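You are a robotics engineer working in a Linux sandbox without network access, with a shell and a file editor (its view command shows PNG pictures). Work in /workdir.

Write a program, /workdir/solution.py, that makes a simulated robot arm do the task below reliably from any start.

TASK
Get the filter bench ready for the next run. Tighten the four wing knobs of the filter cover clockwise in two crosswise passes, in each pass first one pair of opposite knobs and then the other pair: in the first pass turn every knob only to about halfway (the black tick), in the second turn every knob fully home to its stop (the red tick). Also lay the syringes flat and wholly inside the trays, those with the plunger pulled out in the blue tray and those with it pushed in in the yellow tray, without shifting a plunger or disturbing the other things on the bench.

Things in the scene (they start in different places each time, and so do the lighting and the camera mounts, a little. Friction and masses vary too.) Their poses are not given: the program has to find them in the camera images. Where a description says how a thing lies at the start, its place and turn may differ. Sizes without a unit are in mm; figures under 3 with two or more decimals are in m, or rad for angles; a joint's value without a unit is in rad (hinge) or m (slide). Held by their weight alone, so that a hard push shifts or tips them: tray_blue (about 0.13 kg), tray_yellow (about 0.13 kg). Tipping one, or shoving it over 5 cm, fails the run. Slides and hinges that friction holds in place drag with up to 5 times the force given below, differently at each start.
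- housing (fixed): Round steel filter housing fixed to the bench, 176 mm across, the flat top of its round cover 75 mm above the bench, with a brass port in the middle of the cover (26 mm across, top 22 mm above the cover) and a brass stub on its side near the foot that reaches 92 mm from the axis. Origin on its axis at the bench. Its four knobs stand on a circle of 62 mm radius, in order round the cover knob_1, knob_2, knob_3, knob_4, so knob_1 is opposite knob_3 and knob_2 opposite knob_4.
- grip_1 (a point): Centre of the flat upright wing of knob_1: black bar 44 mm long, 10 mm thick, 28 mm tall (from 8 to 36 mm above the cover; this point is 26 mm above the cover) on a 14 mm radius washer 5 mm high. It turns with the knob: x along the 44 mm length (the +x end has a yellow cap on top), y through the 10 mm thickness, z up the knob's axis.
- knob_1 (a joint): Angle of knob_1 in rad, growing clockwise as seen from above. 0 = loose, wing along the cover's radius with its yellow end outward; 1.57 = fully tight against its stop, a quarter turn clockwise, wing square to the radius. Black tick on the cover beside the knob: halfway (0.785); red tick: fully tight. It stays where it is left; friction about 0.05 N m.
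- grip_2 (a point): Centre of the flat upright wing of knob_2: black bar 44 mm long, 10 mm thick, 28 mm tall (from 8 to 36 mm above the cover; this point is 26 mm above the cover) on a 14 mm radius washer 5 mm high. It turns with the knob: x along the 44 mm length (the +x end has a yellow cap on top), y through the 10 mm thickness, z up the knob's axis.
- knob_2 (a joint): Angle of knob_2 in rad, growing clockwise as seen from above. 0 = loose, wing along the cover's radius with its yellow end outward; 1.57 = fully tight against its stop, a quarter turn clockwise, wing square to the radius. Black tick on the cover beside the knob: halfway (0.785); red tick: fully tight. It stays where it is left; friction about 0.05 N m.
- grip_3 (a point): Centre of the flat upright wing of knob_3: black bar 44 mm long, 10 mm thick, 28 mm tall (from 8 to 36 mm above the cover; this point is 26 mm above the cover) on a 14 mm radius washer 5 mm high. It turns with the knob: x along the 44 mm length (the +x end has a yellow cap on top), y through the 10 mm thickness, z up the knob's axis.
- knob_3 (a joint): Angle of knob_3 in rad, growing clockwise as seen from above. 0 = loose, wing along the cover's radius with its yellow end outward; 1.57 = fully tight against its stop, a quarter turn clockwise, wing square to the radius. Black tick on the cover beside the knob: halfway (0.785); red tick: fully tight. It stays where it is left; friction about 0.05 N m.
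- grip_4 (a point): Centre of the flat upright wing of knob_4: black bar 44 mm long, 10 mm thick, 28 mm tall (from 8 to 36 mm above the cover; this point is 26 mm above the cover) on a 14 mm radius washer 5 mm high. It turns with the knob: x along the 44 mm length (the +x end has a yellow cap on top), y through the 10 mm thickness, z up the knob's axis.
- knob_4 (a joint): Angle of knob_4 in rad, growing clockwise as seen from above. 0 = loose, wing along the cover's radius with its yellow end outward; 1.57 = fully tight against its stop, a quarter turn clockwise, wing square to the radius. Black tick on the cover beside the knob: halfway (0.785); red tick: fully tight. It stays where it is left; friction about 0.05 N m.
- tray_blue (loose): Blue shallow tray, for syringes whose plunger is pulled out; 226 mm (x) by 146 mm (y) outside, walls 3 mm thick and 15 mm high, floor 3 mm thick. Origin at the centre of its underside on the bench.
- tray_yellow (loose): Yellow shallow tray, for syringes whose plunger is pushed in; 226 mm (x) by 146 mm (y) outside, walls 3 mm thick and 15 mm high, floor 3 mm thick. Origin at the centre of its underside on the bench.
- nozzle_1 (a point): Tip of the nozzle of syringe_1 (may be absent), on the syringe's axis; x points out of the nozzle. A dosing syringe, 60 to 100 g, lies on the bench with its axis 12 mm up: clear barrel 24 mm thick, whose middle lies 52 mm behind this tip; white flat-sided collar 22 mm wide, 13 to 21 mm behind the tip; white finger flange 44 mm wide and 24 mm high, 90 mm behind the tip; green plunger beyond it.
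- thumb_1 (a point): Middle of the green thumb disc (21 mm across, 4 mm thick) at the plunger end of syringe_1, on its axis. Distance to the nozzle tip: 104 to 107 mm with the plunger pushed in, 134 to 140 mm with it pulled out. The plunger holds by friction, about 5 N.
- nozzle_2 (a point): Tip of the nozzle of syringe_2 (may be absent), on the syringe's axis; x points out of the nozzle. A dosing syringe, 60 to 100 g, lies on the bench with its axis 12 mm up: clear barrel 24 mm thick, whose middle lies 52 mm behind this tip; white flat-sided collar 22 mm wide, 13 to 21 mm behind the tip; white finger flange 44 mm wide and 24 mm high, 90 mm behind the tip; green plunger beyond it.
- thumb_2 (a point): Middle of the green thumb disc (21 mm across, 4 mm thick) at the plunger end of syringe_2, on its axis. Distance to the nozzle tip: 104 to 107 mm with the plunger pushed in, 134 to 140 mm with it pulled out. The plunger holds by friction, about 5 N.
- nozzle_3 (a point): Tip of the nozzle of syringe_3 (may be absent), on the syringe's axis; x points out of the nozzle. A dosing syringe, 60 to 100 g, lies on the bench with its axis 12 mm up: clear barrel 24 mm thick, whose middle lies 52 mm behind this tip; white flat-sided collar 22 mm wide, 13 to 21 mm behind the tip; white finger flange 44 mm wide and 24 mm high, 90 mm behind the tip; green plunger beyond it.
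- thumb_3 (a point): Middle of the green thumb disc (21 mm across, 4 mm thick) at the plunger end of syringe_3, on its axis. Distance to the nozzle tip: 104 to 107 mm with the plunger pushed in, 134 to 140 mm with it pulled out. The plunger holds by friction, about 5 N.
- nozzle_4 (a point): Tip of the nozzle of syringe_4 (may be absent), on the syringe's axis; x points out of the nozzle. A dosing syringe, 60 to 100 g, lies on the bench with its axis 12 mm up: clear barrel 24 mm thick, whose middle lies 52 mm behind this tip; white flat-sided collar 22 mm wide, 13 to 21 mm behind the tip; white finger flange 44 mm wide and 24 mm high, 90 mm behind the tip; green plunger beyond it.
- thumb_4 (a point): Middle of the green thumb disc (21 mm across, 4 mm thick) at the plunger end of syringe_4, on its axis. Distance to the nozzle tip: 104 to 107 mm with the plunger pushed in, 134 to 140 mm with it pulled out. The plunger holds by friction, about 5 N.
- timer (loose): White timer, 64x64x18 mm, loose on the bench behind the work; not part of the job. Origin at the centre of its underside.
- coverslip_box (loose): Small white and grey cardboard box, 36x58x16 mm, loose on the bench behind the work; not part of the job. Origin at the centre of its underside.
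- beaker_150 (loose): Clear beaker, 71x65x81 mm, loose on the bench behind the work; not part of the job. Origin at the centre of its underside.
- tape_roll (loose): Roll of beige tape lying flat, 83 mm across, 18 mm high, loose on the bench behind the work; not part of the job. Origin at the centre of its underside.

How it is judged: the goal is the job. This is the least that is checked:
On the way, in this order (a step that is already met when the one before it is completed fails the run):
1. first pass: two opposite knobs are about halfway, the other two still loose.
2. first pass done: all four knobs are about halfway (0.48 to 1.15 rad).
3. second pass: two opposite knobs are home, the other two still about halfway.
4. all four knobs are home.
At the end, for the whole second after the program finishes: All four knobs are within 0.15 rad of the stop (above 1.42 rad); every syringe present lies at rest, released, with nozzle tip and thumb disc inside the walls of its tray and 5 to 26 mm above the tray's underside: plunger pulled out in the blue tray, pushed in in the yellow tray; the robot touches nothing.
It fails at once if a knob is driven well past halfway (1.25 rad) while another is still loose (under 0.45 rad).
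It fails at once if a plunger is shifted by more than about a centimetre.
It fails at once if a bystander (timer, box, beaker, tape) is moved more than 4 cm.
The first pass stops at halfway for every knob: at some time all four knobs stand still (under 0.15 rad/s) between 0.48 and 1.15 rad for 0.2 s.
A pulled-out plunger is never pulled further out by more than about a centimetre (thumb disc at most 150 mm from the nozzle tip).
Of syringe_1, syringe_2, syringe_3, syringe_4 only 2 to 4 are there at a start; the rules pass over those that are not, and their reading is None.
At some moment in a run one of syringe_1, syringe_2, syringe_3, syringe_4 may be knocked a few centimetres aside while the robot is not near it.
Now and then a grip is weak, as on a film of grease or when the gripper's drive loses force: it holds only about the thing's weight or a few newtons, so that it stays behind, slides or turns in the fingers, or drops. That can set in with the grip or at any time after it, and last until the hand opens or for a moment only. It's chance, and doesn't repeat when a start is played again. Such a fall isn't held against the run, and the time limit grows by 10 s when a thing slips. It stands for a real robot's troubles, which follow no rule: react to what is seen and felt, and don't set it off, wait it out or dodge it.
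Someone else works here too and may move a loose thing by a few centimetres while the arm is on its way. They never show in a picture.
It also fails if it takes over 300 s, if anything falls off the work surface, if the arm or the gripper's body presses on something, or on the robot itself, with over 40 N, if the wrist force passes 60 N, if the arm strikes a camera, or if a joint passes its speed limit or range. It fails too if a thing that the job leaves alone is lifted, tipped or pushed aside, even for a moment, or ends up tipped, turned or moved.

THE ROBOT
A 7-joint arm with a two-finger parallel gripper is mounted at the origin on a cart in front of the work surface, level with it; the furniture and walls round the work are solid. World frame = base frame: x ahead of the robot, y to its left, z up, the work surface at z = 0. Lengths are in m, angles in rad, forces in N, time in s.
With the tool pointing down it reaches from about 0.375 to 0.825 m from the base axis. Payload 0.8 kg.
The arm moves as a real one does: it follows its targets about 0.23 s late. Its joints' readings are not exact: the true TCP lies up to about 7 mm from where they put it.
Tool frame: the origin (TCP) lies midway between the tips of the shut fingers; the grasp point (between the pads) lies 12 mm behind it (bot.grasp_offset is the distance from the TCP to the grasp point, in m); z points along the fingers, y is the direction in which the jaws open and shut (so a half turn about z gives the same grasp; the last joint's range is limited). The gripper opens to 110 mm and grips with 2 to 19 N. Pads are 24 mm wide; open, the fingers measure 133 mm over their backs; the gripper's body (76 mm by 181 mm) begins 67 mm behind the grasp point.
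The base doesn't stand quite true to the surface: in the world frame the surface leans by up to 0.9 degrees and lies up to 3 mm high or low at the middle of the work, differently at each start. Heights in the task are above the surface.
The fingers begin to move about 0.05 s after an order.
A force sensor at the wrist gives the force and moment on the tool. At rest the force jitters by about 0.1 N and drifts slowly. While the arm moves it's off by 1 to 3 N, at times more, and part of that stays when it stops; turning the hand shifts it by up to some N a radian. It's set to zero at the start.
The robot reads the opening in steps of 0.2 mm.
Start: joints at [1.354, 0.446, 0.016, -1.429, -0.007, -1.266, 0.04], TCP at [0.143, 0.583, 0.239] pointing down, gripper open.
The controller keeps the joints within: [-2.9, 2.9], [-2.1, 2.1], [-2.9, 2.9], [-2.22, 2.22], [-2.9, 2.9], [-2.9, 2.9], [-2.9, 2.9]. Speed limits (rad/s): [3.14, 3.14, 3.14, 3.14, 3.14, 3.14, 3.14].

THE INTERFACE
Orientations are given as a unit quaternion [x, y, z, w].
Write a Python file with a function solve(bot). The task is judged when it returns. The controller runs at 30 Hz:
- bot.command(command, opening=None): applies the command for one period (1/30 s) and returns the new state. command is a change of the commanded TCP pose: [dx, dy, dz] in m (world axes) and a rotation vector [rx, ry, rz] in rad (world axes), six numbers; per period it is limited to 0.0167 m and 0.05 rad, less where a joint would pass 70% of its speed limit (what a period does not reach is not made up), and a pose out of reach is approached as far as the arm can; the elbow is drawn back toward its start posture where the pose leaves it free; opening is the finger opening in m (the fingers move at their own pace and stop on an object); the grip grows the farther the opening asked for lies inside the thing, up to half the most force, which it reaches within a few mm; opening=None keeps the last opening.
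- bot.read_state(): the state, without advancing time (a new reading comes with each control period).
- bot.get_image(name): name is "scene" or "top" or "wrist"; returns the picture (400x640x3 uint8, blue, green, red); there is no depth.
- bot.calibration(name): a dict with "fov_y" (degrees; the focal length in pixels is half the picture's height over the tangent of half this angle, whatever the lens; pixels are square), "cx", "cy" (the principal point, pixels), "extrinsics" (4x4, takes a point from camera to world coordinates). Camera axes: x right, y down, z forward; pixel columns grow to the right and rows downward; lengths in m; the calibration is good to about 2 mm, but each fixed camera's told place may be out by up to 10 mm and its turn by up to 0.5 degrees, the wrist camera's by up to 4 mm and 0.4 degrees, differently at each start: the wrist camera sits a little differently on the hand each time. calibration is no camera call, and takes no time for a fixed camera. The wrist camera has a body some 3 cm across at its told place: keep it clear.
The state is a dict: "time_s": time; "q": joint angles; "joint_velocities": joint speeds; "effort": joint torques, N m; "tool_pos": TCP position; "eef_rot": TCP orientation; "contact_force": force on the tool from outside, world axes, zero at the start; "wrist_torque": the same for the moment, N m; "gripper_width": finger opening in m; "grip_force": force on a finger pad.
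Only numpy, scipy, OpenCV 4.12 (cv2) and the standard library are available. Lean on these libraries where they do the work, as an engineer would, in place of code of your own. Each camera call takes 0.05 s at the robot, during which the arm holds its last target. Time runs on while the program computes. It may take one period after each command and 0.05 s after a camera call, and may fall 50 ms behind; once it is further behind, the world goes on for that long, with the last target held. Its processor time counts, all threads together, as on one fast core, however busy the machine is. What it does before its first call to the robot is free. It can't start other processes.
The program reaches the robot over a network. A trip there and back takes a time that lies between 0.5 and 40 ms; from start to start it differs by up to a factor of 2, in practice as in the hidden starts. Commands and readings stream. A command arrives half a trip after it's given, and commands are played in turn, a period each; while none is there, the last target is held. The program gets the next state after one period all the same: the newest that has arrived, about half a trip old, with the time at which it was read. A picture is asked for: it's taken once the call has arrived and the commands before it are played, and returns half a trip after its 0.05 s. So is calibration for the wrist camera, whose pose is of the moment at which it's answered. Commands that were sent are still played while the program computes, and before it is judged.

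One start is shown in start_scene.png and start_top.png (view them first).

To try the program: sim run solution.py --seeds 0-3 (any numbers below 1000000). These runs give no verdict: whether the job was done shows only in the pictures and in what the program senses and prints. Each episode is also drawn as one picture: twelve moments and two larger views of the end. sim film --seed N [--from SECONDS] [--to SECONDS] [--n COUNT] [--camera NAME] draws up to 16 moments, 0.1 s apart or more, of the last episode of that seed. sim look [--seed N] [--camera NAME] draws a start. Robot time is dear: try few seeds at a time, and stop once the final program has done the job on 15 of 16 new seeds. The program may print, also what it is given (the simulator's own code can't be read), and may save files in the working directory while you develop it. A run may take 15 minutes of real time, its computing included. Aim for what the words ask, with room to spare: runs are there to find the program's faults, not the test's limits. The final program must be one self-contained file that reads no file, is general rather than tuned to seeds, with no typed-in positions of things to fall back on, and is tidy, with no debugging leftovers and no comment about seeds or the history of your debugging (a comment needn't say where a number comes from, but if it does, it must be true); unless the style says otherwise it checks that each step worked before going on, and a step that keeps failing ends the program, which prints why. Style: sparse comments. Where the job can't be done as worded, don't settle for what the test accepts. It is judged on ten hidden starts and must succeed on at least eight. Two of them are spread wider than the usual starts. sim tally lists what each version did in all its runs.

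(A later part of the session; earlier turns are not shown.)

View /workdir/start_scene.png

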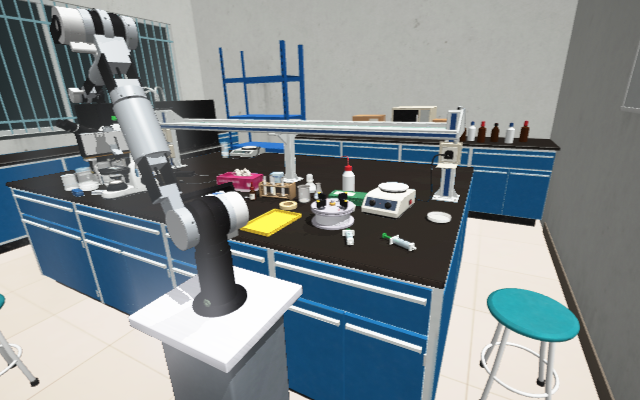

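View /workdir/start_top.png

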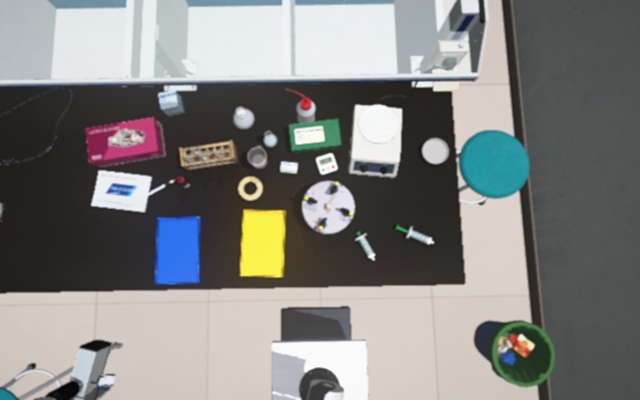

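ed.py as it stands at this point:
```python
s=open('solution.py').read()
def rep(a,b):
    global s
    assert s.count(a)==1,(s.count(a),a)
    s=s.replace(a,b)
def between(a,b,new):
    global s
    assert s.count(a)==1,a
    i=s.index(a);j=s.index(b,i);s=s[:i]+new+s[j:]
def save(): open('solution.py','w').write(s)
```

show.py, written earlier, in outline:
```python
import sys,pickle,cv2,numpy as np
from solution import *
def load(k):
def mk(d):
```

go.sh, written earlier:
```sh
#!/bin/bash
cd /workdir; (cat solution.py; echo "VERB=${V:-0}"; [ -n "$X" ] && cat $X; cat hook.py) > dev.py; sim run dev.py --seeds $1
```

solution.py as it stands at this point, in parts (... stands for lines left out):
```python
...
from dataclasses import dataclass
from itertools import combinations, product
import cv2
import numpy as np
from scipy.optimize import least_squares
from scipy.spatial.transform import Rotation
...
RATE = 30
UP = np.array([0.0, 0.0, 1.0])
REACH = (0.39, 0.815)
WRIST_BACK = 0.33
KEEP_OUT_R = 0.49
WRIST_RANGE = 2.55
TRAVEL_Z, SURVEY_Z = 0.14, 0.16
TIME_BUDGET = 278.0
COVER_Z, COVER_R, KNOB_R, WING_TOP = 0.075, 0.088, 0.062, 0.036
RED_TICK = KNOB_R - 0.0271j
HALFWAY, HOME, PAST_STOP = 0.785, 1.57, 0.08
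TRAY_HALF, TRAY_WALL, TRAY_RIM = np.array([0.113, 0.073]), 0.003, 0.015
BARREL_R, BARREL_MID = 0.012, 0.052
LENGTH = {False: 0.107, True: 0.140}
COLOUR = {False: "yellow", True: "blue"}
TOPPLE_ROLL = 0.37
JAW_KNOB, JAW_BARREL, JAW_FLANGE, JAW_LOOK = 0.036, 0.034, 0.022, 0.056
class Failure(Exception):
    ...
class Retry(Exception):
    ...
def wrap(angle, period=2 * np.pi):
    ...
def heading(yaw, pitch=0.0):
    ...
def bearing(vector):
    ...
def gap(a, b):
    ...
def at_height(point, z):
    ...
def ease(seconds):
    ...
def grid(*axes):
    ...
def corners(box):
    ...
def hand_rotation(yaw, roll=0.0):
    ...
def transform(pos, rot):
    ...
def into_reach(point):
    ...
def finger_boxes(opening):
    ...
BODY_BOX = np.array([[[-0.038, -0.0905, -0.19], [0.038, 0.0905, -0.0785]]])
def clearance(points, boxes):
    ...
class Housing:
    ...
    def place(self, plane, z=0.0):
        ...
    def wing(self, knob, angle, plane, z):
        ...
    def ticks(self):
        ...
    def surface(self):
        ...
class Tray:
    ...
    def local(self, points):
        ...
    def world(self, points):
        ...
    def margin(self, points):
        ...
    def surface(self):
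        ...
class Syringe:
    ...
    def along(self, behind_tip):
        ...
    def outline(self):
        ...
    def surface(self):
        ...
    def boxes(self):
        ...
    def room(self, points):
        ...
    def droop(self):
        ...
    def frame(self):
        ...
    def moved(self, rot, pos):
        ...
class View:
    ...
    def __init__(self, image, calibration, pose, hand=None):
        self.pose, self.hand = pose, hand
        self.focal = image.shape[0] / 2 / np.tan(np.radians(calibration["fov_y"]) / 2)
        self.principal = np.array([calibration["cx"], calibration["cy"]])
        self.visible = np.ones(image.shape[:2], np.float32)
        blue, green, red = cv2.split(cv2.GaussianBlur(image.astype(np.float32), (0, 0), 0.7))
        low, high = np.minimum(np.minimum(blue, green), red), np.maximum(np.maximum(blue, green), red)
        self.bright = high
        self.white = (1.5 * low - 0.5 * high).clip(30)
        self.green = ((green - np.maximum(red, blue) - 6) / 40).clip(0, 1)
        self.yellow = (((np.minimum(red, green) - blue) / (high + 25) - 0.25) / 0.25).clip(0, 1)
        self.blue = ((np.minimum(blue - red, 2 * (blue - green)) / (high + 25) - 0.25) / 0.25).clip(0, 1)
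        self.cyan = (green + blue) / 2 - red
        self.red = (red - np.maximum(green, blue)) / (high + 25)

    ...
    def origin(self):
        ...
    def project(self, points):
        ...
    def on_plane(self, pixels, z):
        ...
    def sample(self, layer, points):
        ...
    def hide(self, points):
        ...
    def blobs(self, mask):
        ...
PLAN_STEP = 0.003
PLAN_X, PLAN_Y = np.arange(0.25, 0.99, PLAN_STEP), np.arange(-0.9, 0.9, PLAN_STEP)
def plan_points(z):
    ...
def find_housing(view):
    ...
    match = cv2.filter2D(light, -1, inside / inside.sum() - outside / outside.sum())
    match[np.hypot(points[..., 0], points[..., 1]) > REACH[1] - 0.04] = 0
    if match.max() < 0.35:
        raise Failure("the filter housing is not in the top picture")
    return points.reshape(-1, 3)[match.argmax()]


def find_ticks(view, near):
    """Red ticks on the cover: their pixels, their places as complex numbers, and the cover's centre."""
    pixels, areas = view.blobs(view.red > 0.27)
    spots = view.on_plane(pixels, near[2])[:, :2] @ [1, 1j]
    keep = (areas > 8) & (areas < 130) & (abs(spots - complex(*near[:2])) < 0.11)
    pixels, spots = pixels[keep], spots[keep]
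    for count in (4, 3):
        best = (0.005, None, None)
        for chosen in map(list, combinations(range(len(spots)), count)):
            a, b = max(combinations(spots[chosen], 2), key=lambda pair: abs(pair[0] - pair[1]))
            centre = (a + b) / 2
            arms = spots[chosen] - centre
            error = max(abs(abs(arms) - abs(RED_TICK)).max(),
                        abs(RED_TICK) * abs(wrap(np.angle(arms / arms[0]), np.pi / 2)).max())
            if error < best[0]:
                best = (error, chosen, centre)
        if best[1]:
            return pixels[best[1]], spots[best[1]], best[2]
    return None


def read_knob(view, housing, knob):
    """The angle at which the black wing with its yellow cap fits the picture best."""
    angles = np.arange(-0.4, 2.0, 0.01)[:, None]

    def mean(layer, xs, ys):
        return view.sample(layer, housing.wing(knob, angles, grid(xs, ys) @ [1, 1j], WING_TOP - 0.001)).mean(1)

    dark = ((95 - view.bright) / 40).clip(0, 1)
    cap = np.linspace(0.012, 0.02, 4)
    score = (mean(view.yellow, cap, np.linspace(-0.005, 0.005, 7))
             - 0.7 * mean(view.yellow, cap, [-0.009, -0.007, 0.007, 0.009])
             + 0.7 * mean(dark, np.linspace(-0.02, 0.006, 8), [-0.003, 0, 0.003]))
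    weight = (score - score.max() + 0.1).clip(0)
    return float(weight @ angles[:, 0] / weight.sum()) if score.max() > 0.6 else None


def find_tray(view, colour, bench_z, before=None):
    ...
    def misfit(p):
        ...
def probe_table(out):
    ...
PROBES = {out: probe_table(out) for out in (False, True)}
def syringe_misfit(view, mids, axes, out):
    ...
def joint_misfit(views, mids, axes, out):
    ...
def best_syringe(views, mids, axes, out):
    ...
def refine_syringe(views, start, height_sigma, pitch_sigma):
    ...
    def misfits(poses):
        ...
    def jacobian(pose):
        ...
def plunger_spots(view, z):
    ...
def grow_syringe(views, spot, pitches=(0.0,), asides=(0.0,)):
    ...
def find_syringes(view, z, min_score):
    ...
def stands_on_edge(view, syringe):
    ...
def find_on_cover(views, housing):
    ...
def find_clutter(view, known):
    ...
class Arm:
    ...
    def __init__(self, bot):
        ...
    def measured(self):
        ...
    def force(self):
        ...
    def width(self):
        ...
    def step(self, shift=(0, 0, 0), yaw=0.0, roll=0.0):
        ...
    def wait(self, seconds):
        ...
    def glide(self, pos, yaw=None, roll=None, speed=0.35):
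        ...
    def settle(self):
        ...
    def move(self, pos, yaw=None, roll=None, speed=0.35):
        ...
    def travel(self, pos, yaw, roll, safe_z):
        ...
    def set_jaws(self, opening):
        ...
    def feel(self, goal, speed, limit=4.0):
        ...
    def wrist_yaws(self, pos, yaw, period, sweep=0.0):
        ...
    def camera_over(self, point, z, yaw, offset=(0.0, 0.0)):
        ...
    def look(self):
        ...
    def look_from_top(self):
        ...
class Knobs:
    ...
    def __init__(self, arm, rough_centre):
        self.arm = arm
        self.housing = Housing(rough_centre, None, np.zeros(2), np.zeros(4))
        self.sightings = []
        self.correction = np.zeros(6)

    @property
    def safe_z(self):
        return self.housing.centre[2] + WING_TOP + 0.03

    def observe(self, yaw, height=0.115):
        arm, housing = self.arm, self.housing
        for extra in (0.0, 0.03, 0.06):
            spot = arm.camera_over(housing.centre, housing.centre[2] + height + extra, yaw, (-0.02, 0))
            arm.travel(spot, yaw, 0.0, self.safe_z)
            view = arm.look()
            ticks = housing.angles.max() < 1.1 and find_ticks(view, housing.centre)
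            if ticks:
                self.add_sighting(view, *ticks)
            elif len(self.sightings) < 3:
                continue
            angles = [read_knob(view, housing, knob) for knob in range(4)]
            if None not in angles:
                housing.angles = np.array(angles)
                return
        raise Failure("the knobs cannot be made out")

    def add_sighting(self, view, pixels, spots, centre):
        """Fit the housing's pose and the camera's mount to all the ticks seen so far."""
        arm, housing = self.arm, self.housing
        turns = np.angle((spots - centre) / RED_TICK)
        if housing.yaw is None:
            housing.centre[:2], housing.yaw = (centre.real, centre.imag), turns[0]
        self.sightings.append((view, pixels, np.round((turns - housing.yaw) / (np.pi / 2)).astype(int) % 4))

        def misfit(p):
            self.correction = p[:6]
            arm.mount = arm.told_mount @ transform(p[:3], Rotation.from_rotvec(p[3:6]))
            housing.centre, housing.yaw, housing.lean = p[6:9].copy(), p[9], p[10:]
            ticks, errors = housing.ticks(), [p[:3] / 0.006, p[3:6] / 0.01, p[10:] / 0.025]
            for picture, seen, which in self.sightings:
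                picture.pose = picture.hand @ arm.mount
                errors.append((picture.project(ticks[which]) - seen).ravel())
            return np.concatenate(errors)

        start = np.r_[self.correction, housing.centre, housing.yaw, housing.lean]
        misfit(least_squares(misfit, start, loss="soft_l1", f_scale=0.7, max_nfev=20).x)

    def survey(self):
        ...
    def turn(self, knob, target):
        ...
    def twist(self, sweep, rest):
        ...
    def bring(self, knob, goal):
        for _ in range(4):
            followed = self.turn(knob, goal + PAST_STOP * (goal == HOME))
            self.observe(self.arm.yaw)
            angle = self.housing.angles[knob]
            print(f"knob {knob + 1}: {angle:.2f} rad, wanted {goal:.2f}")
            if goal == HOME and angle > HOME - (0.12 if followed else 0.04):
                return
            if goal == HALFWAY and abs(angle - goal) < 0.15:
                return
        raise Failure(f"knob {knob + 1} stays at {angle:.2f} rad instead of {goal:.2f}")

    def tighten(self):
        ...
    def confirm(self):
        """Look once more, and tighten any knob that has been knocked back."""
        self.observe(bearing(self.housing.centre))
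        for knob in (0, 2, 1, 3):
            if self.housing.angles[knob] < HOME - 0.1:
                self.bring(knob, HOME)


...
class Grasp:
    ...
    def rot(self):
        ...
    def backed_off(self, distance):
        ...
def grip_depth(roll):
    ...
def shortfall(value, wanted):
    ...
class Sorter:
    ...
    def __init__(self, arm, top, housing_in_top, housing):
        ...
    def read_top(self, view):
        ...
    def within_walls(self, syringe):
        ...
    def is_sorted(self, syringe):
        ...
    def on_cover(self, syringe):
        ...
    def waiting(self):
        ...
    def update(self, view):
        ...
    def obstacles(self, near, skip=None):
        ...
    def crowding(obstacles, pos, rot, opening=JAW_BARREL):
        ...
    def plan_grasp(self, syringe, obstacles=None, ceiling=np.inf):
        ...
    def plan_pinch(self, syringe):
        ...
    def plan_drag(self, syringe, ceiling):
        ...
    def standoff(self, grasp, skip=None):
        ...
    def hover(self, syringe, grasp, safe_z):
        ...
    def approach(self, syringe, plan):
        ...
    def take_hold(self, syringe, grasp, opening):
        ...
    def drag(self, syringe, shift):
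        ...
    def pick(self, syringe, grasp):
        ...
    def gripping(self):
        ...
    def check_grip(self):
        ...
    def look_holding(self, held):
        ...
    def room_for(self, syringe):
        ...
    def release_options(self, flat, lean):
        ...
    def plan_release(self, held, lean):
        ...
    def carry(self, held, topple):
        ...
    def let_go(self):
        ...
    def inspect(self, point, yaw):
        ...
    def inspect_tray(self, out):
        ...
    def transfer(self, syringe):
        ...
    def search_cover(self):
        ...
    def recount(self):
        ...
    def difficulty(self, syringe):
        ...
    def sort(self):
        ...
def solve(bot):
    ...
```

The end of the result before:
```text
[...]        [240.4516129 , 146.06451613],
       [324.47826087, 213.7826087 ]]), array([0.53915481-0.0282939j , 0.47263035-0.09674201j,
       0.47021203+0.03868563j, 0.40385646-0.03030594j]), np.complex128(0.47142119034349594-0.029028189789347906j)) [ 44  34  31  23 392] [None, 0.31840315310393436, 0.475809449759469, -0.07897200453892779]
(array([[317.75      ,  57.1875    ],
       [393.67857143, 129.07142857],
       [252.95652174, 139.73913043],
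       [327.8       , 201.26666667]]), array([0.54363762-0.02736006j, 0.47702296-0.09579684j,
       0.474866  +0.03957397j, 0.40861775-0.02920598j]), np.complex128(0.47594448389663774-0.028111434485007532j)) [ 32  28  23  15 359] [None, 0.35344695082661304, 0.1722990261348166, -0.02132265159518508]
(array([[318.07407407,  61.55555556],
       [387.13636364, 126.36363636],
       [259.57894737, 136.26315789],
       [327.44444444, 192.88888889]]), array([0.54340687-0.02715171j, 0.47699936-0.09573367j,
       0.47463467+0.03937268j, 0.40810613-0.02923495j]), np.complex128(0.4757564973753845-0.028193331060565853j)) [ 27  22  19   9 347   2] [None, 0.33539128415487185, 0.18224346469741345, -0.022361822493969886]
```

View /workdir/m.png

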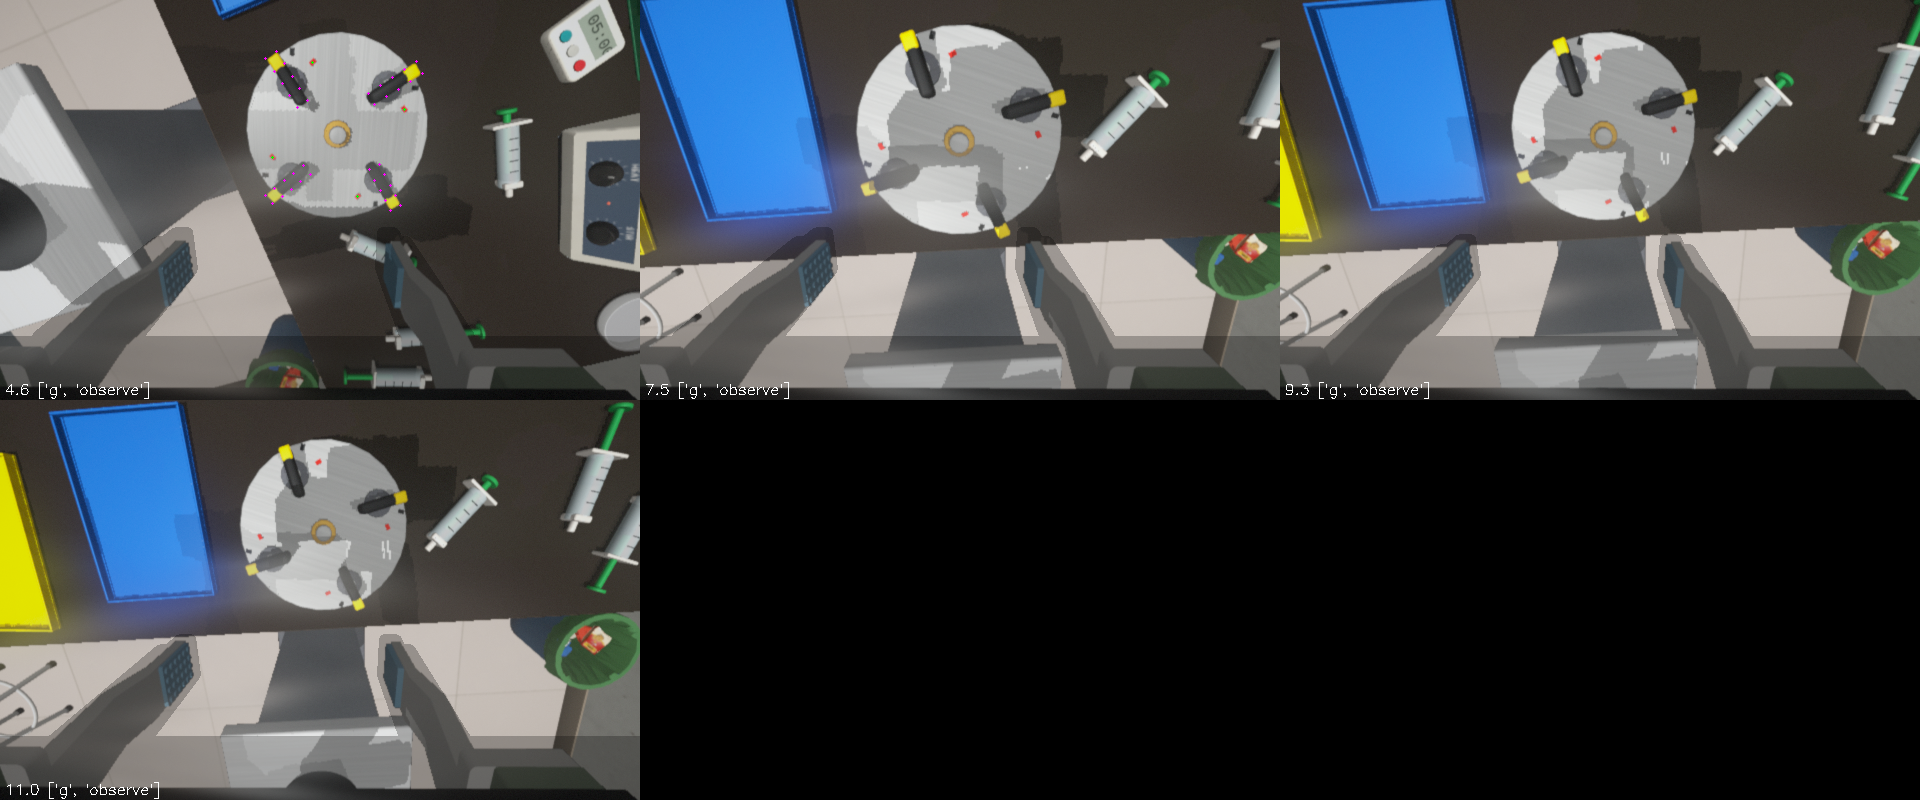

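```bash
cd /workdir; python3 - <<'E'
from ed import *
between("    def observe(self","    def add_sighting",'''    def observe(self, yaw, height=0.115):
        """Read the knobs, turning the hand between tries so that a smear on the lens hides something else."""
        arm, housing = self.arm, self.housing
        swing = np.copysign(1.2, bearing(housing.centre) - yaw)
        for attempt in range(3):
            facing = yaw + swing * attempt
            spot = arm.camera_over(housing.centre, housing.centre[2] + height + 0.02 * attempt, facing, (-0.02, 0))
            arm.travel(spot, facing, 0.0, self.safe_z)
            view = arm.look()
            ticks = housing.angles.max() < 1.1 and find_ticks(view, housing.centre)
            if ticks:
                self.add_sighting(view, *ticks)
            elif len(self.sightings) < 3:
                continue
            for knob in range(4):
                angle = read_knob(view, housing, knob)
                if angle is not None:
                    housing.angles[knob] = angle
                    self.unread.discard(knob)
            if not self.unread:
                return
        raise Failure("the knobs cannot be made out")

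''')
rep("        self.sightings = []\n","        self.sightings = []\n        self.unread = set(range(4))\n")
rep('''            self.observe(self.arm.yaw)
''','''            self.unread.add(knob)
            self.observe(self.arm.yaw)
''')
rep('''        self.observe(bearing(self.housing.centre))
''','''        self.unread.update(range(4))
        self.observe(bearing(self.housing.centre))
''')
save()
E
cat > t7.py <<'E'
from show import *
import glob,collections
rng=np.random.default_rng(1);C=collections.Counter();Y,X=np.mgrid[:400,:640];E=[];K=[]
def haze(d,u):
    a=.55*np.exp(-.5*(((X-u[0])/rng.uniform(40,110))**2+((Y-u[1])/rng.uniform(40,110))**2))[...,None]
    im=d['im'].astype(np.float32);im=im*(1-a*1.5)+cv2.GaussianBlur(im,(0,0),2)*a*1.5
    return mk({**d,'im':(im*(1-a)+a*190).astype(np.uint8)})
for f in glob.glob('d/r*.pkl'):
    r=load(f[3:-4])
    for d in r['views']:
        v=mk(d)
        if 'H' in d:
            H=Housing(**d['H'])
            for k in range(4):
                a=read_knob(haze(d,v.project(H.wing(k,0,0j,.036))+rng.normal(0,45,2)),H,k);C['knob',a is not None]+=1
                if a is not None:K.append(a-H.angles[k])
        if 'S' not in d or d['who'][1] not in('approach','inspect'): continue
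        for s in find_syringes(v,d['bz']+.012,.9):
            if gap(s.mid,v.origin)>.11: continue
            h=haze(d,v.project(s.mid)+rng.normal(0,35,2));m=[y for y in find_syringes(h,d['bz']+.012,.82) if gap(y.mid,s.mid)<.02 and y.out==s.out]
            C['syr',bool(m)]+=1
            if m: E.append(gap(m[0].mid,s.mid));C['falseedge']+=bool(stands_on_edge(h,m[0])) and not stands_on_edge(v,s)
        for t,c in zip(d['T'],('yellow','blue')):
            t=Tray(**t)
            if gap(t.centre,v.origin)<.08:
                n=find_tray(haze(d,v.project(t.centre)+rng.normal(0,60,2)),c,d['bz'],t);C['tray','none' if n is None else gap(n.centre,t.centre)<.004]+=1
print(C,np.percentile(E,[50,90,100]),np.percentile(K,[0,5,50,95,100]))
E
python3 t7.py
```

```text
Counter({('syr', True): 110, ('knob', False): 102, ('knob', True): 70, ('tray', True): 39, 'falseedge': 0}) [0.00113472 0.00278468 0.00776084] [-0.03119171 -0.01485064  0.00107907  0.01795497  0.0271246 ]
```

```bash
cd /workdir; python3 - <<'E'
from ed import *
rep('''        self.yellow = (((np.minimum(red, green) - blue) / (high + 25) - 0.25) / 0.25).clip(0, 1)
''','''        self.amber = (np.minimum(red, green) - blue) / (high + 25)
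        self.yellow = ((self.amber - 0.25) / 0.25).clip(0, 1)
''')
between("    def mean(layer","    weight = (score",'''    def probe(layer, xs, ys):
        return view.sample(layer, housing.wing(knob, angles, grid(xs, ys) @ [1, 1j], WING_TOP - 0.001))

    along_cap = np.linspace(0.012, 0.02, 4)
    cap = probe(view.amber, along_cap, np.linspace(-0.005, 0.005, 7))
    beside = probe(view.amber, along_cap, [-0.009, -0.007, 0.007, 0.009])
    bar = probe(view.bright, np.linspace(-0.02, 0.006, 8), [-0.003, 0, 0.003])
    strongest = max(np.percentile(cap, 97), 0.25)
    cap, beside = (((values / strongest - 0.35) / 0.35).clip(0, 1).mean(1) for values in (cap, beside))
    dark = ((np.percentile(bar, 10) + 60 - bar) / 40).clip(0, 1).mean(1)
    score = cap - 0.7 * beside + 0.7 * dark
''')
rep("if score.max() > 0.6 else None","if score.max() > 0.7 and cap[score.argmax()] > 0.4 else None")
rep("def find_ticks(view, near):","def find_ticks(view, near, redness):")
rep("view.red > 0.27","view.red > redness")
rep("            ticks = housing.angles.max() < 1.1 and find_ticks(view, housing.centre)\n","""            ticks = None
            if housing.angles.max() < 1.1:
                ticks = find_ticks(view, housing.centre, 0.27) or find_ticks(view, housing.centre, 0.13)
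""")
rep('''    keep = (areas > 8) & (areas < 130) & (abs(spots - complex(*near[:2])) < 0.11)
''','''    keep = (areas > 8) & (areas < 130) & (abs(abs(spots - complex(*near[:2])) - abs(RED_TICK)) < 0.04)
''')
save()
E
cat > t8.py <<'E'
exec(open('t7.py').read().split("for f in")[0]);P=[];T=[]
for f in glob.glob('d/r*.pkl'):
    r=load(f[3:-4])
    for d in r['views']:
        if 'H' not in d: continue
        v=mk(d);H=Housing(**d['H'])
        for k in range(4):
            a=read_knob(v,H,k);P.append(9 if a is None else a-H.angles[k])
            for _ in range(2):
                a=read_knob(haze(d,v.project(H.wing(k,0,0j,.036))+rng.normal(0,45,2)),H,k);C['knob',a is not None]+=1
                if a is not None:K.append(a-H.angles[k])
        if H.angles.max()<1.1:
          for _ in range(3):
            h=haze(d,v.project(H.centre)+rng.normal(0,40,2));a=find_ticks(h,H.centre,.27);t=a or find_ticks(h,H.centre,.13);C['tick',bool(a),bool(t)]+=1
            if t:T.append(max(np.linalg.norm(v.project(H.ticks())-p,axis=1).min() for p in t[0]))
print(C,np.percentile(P,[0,5,50,95,100]),np.percentile(K,[0,5,50,95,100]),np.percentile(T,[50,95,100]))
E
python3 t8.py
```

```text
Counter({('knob', True): 344, ('tick', True, True): 57, ('tick', False, True): 42}) [-0.02075782 -0.01329591 -0.00166571  0.00606455  0.01244661] [-0.04297715 -0.01823221 -0.00081965  0.00887714  0.02516366] [0.31551574 0.5516121  0.77412941]
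```

```bash
cd /workdir; awk 'length>120{print FNR": "length}' solution.py; f(){ sim run solution.py --seeds $1 | awk '/knob [0-9]:/{printf "%s ",$3;next}{print}' | grep -v "drawn\|printed"; }; f 1016,2001,2002,2003
```

```text
seed 1016: ran (188.74 s, 2.08 s of it while the program computed)
  peaks (forces smoothed over 0.04 s; joint_speed as a share of its limit): {'wrist_N': 11.8, 'joint_speed': 0.45}; upsets: ['syringe_3 knocked at 58.2 s', 'syringe_1 was moved 24 mm at 75.8 s']
0.78 0.81 0.81 0.82 1.59 1.60 1.56 1.61     the syringe slipped out of the fingers
    done: four knobs home, 4 syringes in their trays
seed 2001: ran (176.9 s, 2.14 s of it while the program computed)
  peaks (forces smoothed over 0.04 s; joint_speed as a share of its limit): {'wrist_N': 9.71, 'joint_speed': 0.52}
0.81 0.81 0.82 0.80 1.62 1.64 1.64 1.61     done: four knobs home, 4 syringes in their trays
seed 2002: ran (133.66 s, 0.17 s of it while the program computed)
  peaks (forces smoothed over 0.04 s; joint_speed as a share of its limit): {'wrist_N': 8.68, 'joint_speed': 0.44}
0.80 0.81 0.81 0.81 1.62 1.62 1.61 1.61     done: four knobs home, 2 syringes in their trays
seed 2003: ran (159.31 s, 0.73 s of it while the program computed)
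  peaks (forces smoothed over 0.04 s; joint_speed as a share of its limit): {'wrist_N': 8.94, 'joint_speed': 0.45}
0.79 0.79 0.79 0.79 1.58 1.59 1.59 1.59     done: four knobs home, 3 syringes in their trays
4 run
```

```bash
cd /workdir; f(){ sim run solution.py --seeds $1 | awk '/knob [0-9]:/{printf "%s ",$3;next}{print}' | grep -v "drawn\|printed"; }; f 2004-2007; f 2008-2011
```

```text
seed 2004: ran (172.6 s, 1.14 s of it while the program computed)
  peaks (forces smoothed over 0.04 s; joint_speed as a share of its limit): {'wrist_N': 9.53, 'joint_speed': 0.55}; upsets: ['syringe_1 knocked at 43.1 s', 'syringe_1 was moved 35 mm at 80.1 s']
0.80 0.79 0.79 0.81 1.62 1.59 1.61 1.66     done: four knobs home, 4 syringes in their trays
seed 2005: ran (128.6 s, 0.24 s of it while the program computed)
  peaks (forces smoothed over 0.04 s; joint_speed as a share of its limit): {'wrist_N': 14.42, 'joint_speed': 0.45}; upsets: ['syringe_1 was moved 27 mm at 21.8 s', 'syringe_1 knocked at 28.3 s']
0.80 0.81 0.78 0.80 1.62 1.61 1.61 1.61     done: four knobs home, 2 syringes in their trays
seed 2006: ran (155.17 s, 1.26 s of it while the program computed)
  peaks (forces smoothed over 0.04 s; joint_speed as a share of its limit): {'wrist_N': 11.71, 'joint_speed': 0.48}; upsets: ['tray_blue was moved 24 mm at 2.2 s', 'syringe_3 knocked at 53.4 s']
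0.82 0.80 0.78 0.80 1.64 1.68 1.65 1.61     done: four knobs home, 3 syringes in their trays
seed 2007: ran (131.58 s, 0.32 s of it while the program computed)
  peaks (forces smoothed over 0.04 s; joint_speed as a share of its limit): {'wrist_N': 12.53, 'joint_speed': 0.52}; upsets: ['syringe_1 was moved 34 mm at 19.5 s', 'syringe_1 knocked at 38.1 s']
0.82 0.80 0.78 0.80 1.60 1.59 1.60 1.62     done: four knobs home, 2 syringes in their trays
4 run
seed 2008: ran (156.63 s, 0.74 s of it while the program computed)
  peaks (forces smoothed over 0.04 s; joint_speed as a share of its limit): {'wrist_N': 10.55, 'joint_speed': 0.43}; upsets: ['syringe_1 knocked at 11.4 s']
0.80 0.79 0.82 0.81 1.61 1.64 1.63 1.61     done: four knobs home, 3 syringes in their trays
seed 2009: ran (166.65 s, 2.33 s of it while the program computed)
  peaks (forces smoothed over 0.04 s; joint_speed as a share of its limit): {'wrist_N': 10.0, 'joint_speed': 0.55}; upsets: ['tray_blue was moved 31 mm at 1.7 s', 'syringe_3 knocked at 48.5 s']
0.80 0.79 0.80 0.82 1.61 1.63 1.62 1.60     done: four knobs home, 3 syringes in their trays
seed 2010: ran (154.74 s, 0.72 s of it while the program computed)
  peaks (forces smoothed over 0.04 s; joint_speed as a share of its limit): {'wrist_N': 11.78, 'joint_speed': 0.45}; upsets: ['syringe_2 knocked at 29.3 s']
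0.77 0.79 0.78 0.84 1.58 1.57 1.58 1.61     done: four knobs home, 3 syringes in their trays
seed 2011: ran (134.6 s, 0.31 s of it while the program computed)
  peaks (forces smoothed over 0.04 s; joint_speed as a share of its limit): {'wrist_N': 9.89, 'joint_speed': 0.51}; upsets: ['syringe_3 knocked at 46.3 s', 'tray_blue was moved 30 mm at 90.5 s']
0.80 0.77 0.78 0.78 1.59 1.57 1.57 1.58     done: four knobs home, 2 syringes in their trays
4 run
```

```bash
cd /workdir; f(){ sim run solution.py --seeds $1 | awk '/knob [0-9]:/{printf "%s ",$3;next}{print}' | grep -v "drawn\|printed"; }; f 2012-2016; sim tally | tail -2; python3 - <<'E'
import cv2,glob,numpy as np,os
T=[]
for s in [*range(2001,2017),1016,1016]:
    im=cv2.imread(max(glob.glob(f'pics/film_*_{s}.png'),key=os.path.getmtime));w=cv2.resize(im[675:975,140:460],(320,300));t=cv2.resize(im[820:1020,680:1080],(600,300),interpolation=cv2.INTER_CUBIC)
    o=np.hstack([w,t]);cv2.putText(o,str(s),(330,20),0,.7,(0,0,255),2);T.append(o)
for k,(a,b) in enumerate(((0,8),(8,18))): cv2.imwrite(f'm{k}.png',np.vstack([np.hstack(T[i:i+2]) for i in range(a,b,2)]))
E
```

View /workdir/m0.png

View /workdir/m1.png

```text
seed 2012: ran (155.21 s, 0.61 s of it while the program computed)
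  peaks (forces smoothed over 0.04 s; joint_speed as a share of its limit): {'wrist_N': 13.21, 'joint_speed': 0.44}; upsets: ['syringe_4 knocked at 61.1 s']
0.78 0.77 0.81 0.80 1.59 1.60 1.60 1.60     done: four knobs home, 3 syringes in their trays
seed 2013: ran (139.19 s, 0.3 s of it while the program computed)
  peaks (forces smoothed over 0.04 s; joint_speed as a share of its limit): {'wrist_N': 9.63, 'joint_speed': 0.52}; upsets: ['tray_blue was moved 24 mm at 1.6 s', 'syringe_4 knocked at 42.0 s']
0.79 0.79 0.80 0.80 1.65 1.60 1.64 1.64     done: four knobs home, 2 syringes in their trays
seed 2014: ran (127.12 s, 0.2 s of it while the program computed)
  peaks (forces smoothed over 0.04 s; joint_speed as a share of its limit): {'wrist_N': 11.79, 'joint_speed': 0.47}; upsets: ['tray_blue was moved 28 mm at 2.0 s', 'syringe_3 knocked at 53.1 s']
0.80 0.77 0.78 0.80 1.58 1.58 1.58 1.57     done: four knobs home, 2 syringes in their trays
seed 2015: ran (174.92 s, 0.79 s of it while the program computed)
  peaks (forces smoothed over 0.04 s; joint_speed as a share of its limit): {'wrist_N': 10.09, 'joint_speed': 0.45}; upsets: ['syringe_1 was moved 31 mm at 20.3 s']
0.77 0.79 0.75 0.77 1.58 1.59 1.60 1.58     done: four knobs home, 4 syringes in their trays
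seed 2016: ran (131.04 s, 0.44 s of it while the program computed)
  peaks (forces smoothed over 0.04 s; joint_speed as a share of its limit): {'wrist_N': 9.78, 'joint_speed': 0.45}; upsets: ['tray_blue was moved 34 mm at 89.1 s']
0.76 0.79 0.79 0.79 1.58 1.60 1.59 1.60     done: four knobs home, 2 syringes in their trays
5 run
version 18, dev.py: 1 runs, on seeds 1016; peak wrist force 1 N, highest fall 0 mm, largest shift of a thing to be left alone 0 mm
version 19, solution.py as it stands: 17 runs, on seeds 1016,2001-2016; peak wrist force 14 N, highest fall 1 mm, largest shift of a thing to be left alone 0 mm
```

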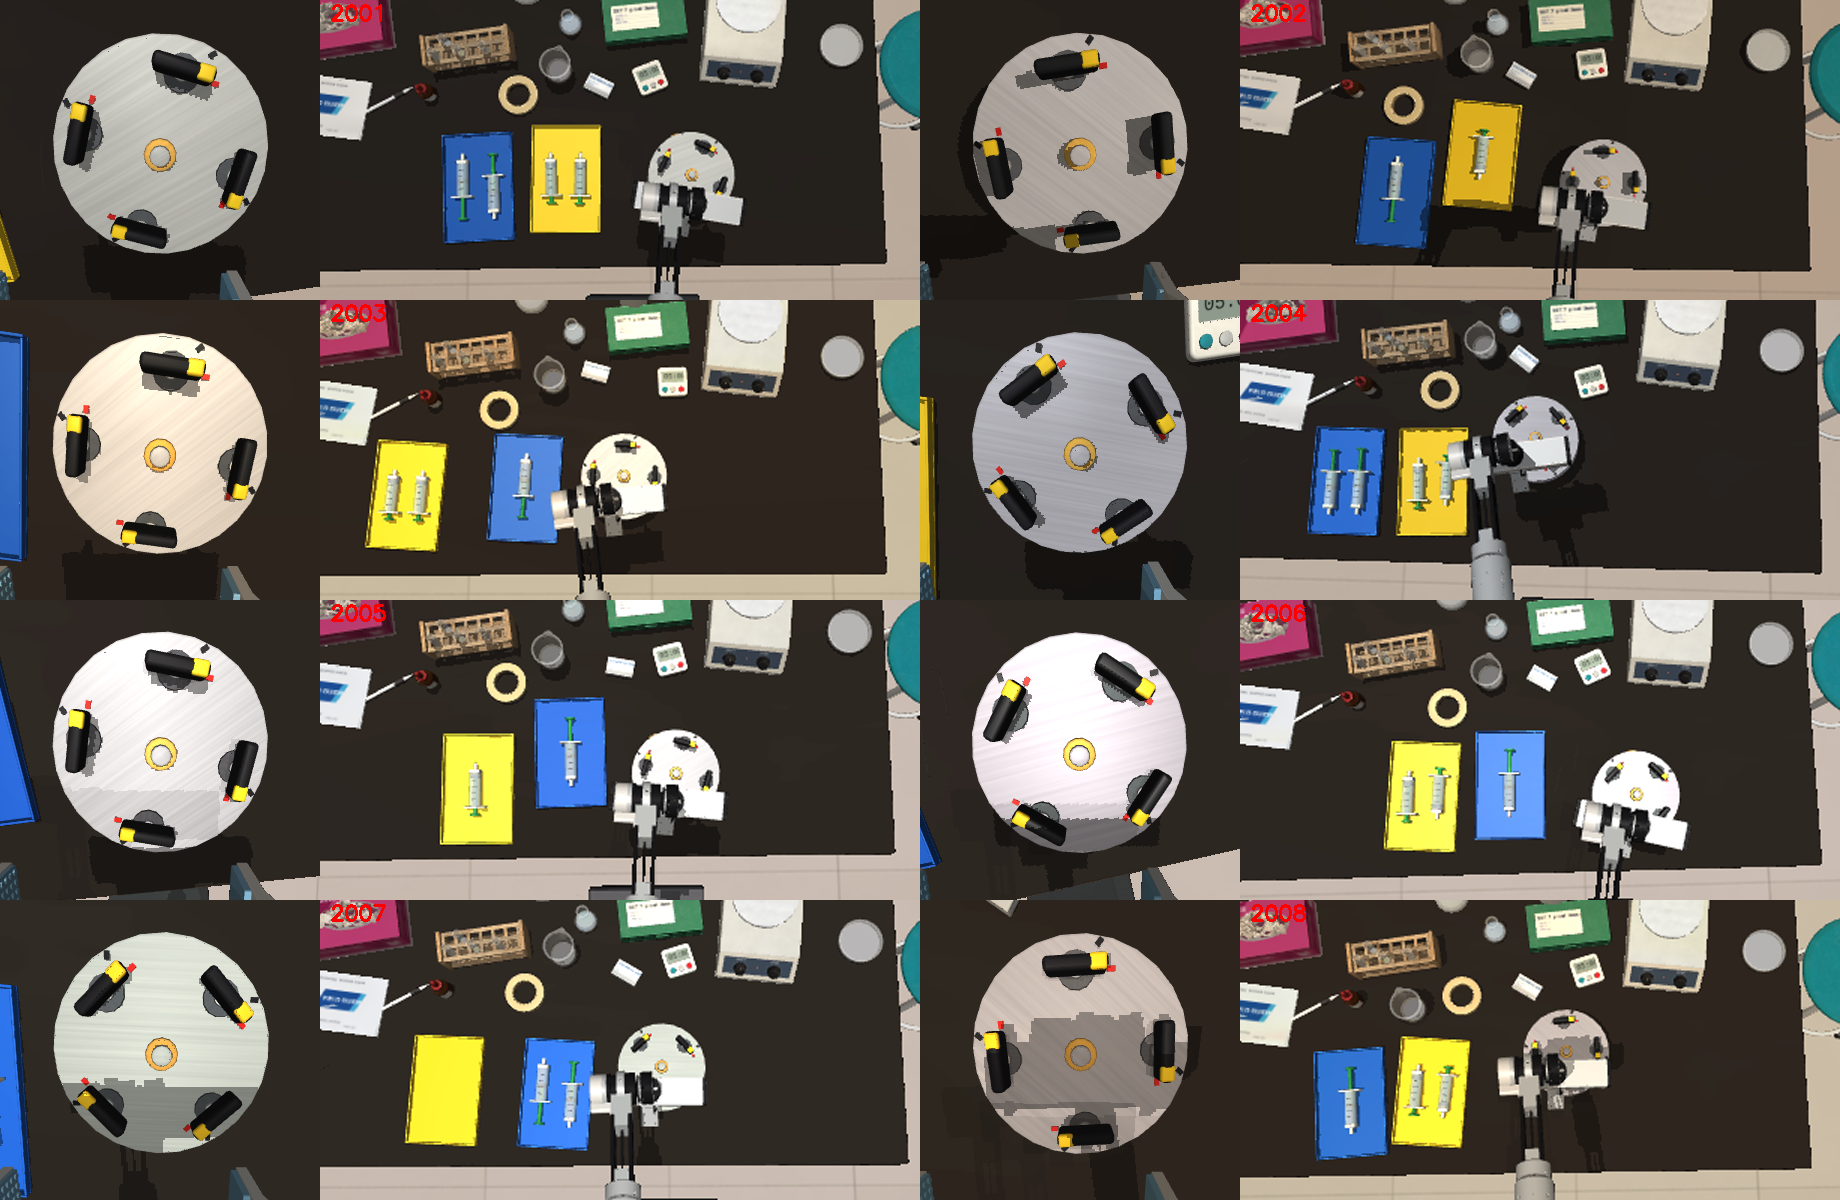

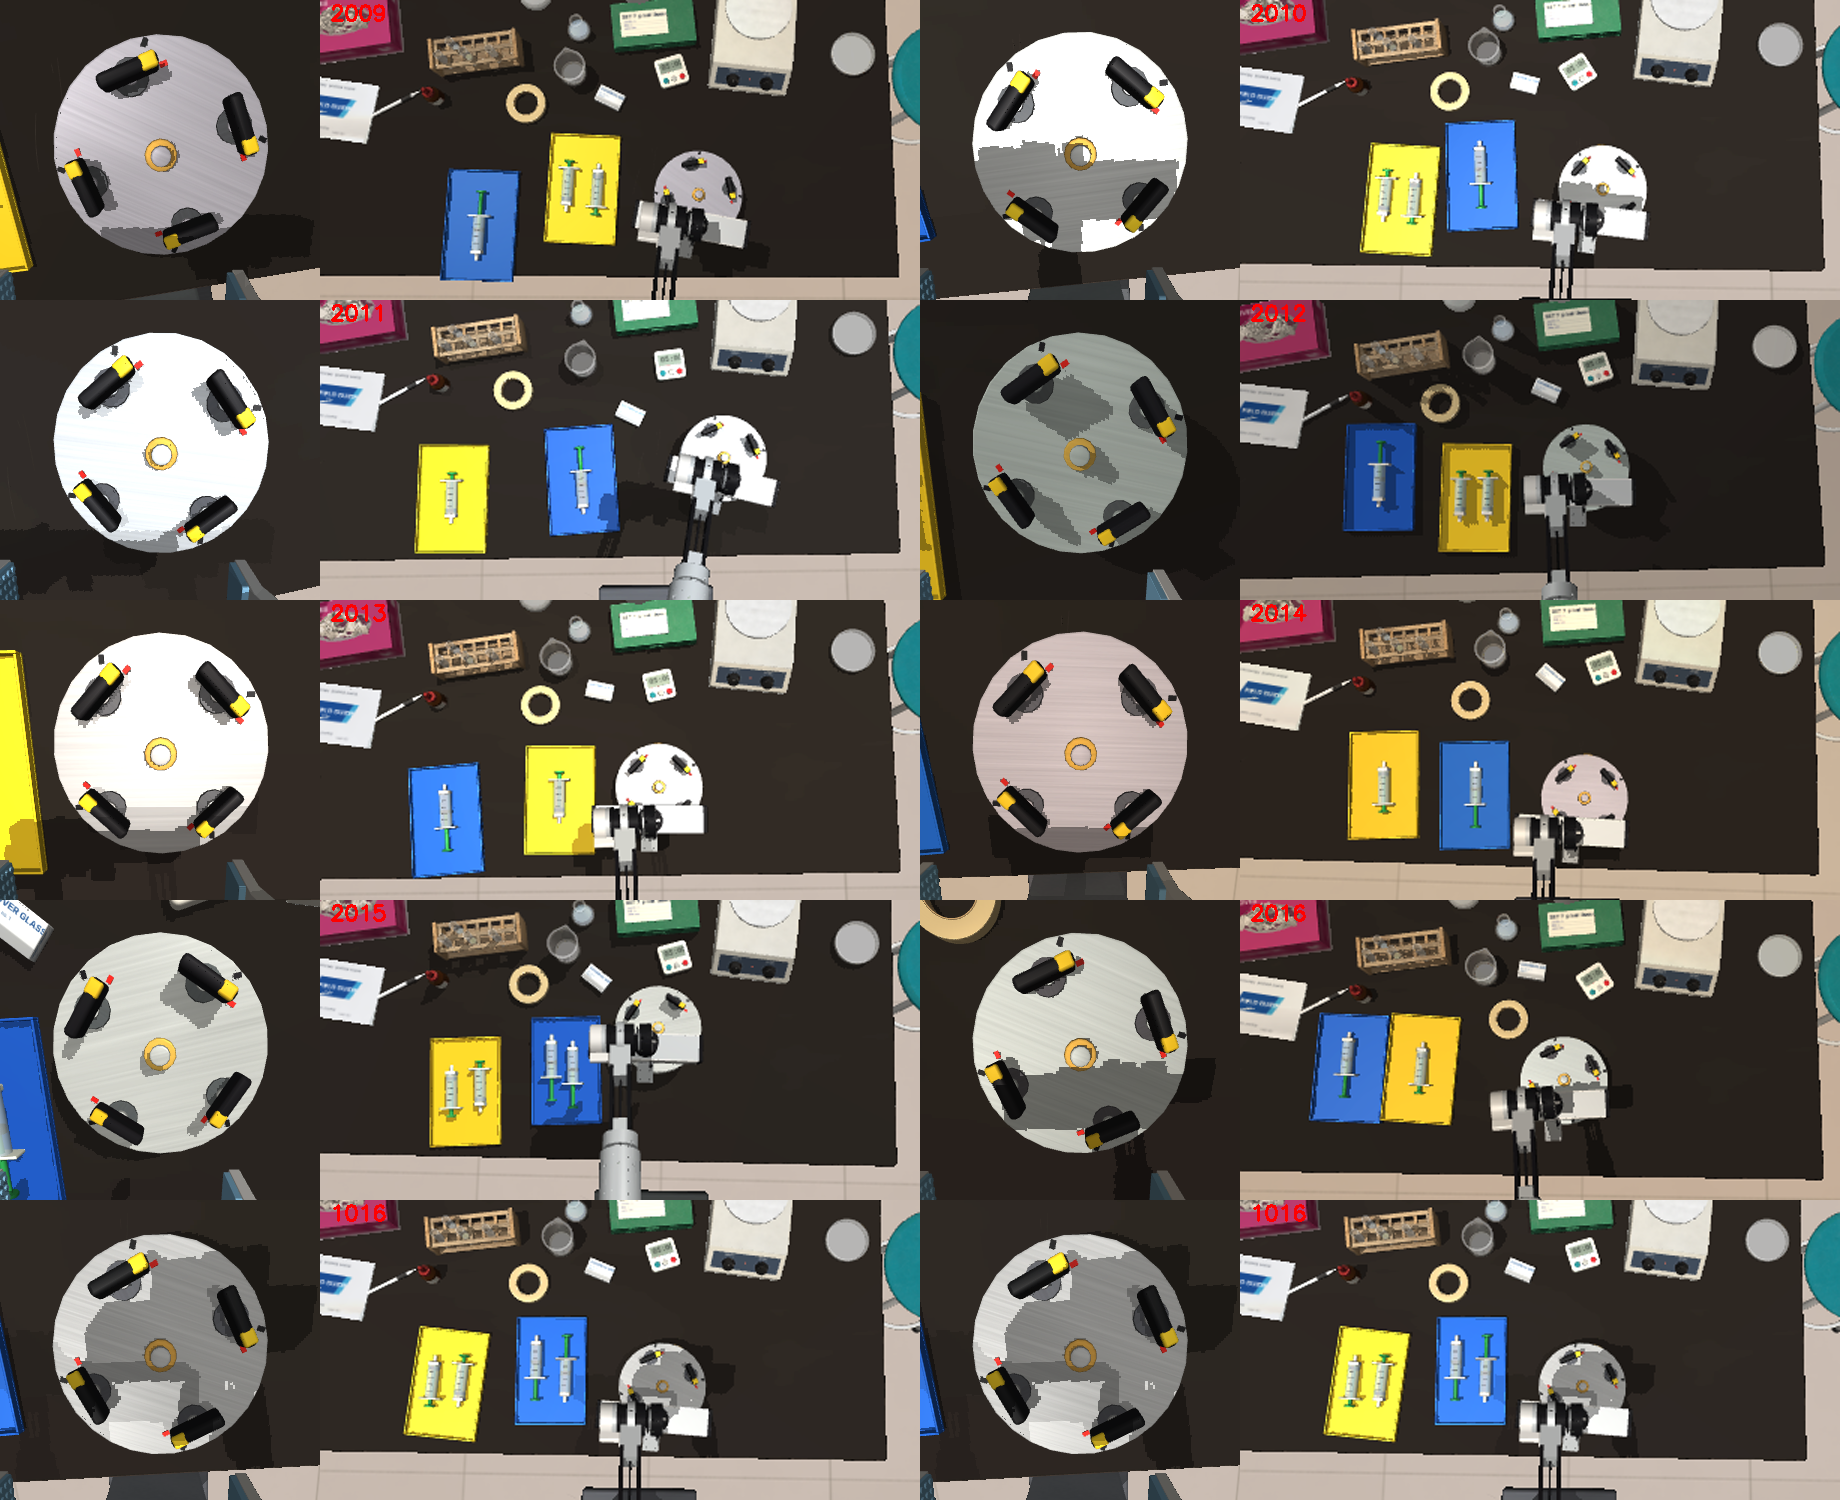

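```bash
cd /workdir; rm -rf d __pycache__ a1.py ex?.py t?.py t_top.py x_*.py hook.py dev.py ed.py show.py go.sh v17.py o.txt m.png m?.png; ls; grep -n "open(\|seed\|pickle" solution.py; sim tally | tail -1
```

```text
pics
solution.py
start_scene.png
start_top.png
version 19, solution.py as it stands: 17 runs, on seeds 1016,2001-2016; peak wrist force 14 N, highest fall 1 mm, largest shift of a thing to be left alone 0 mm
```

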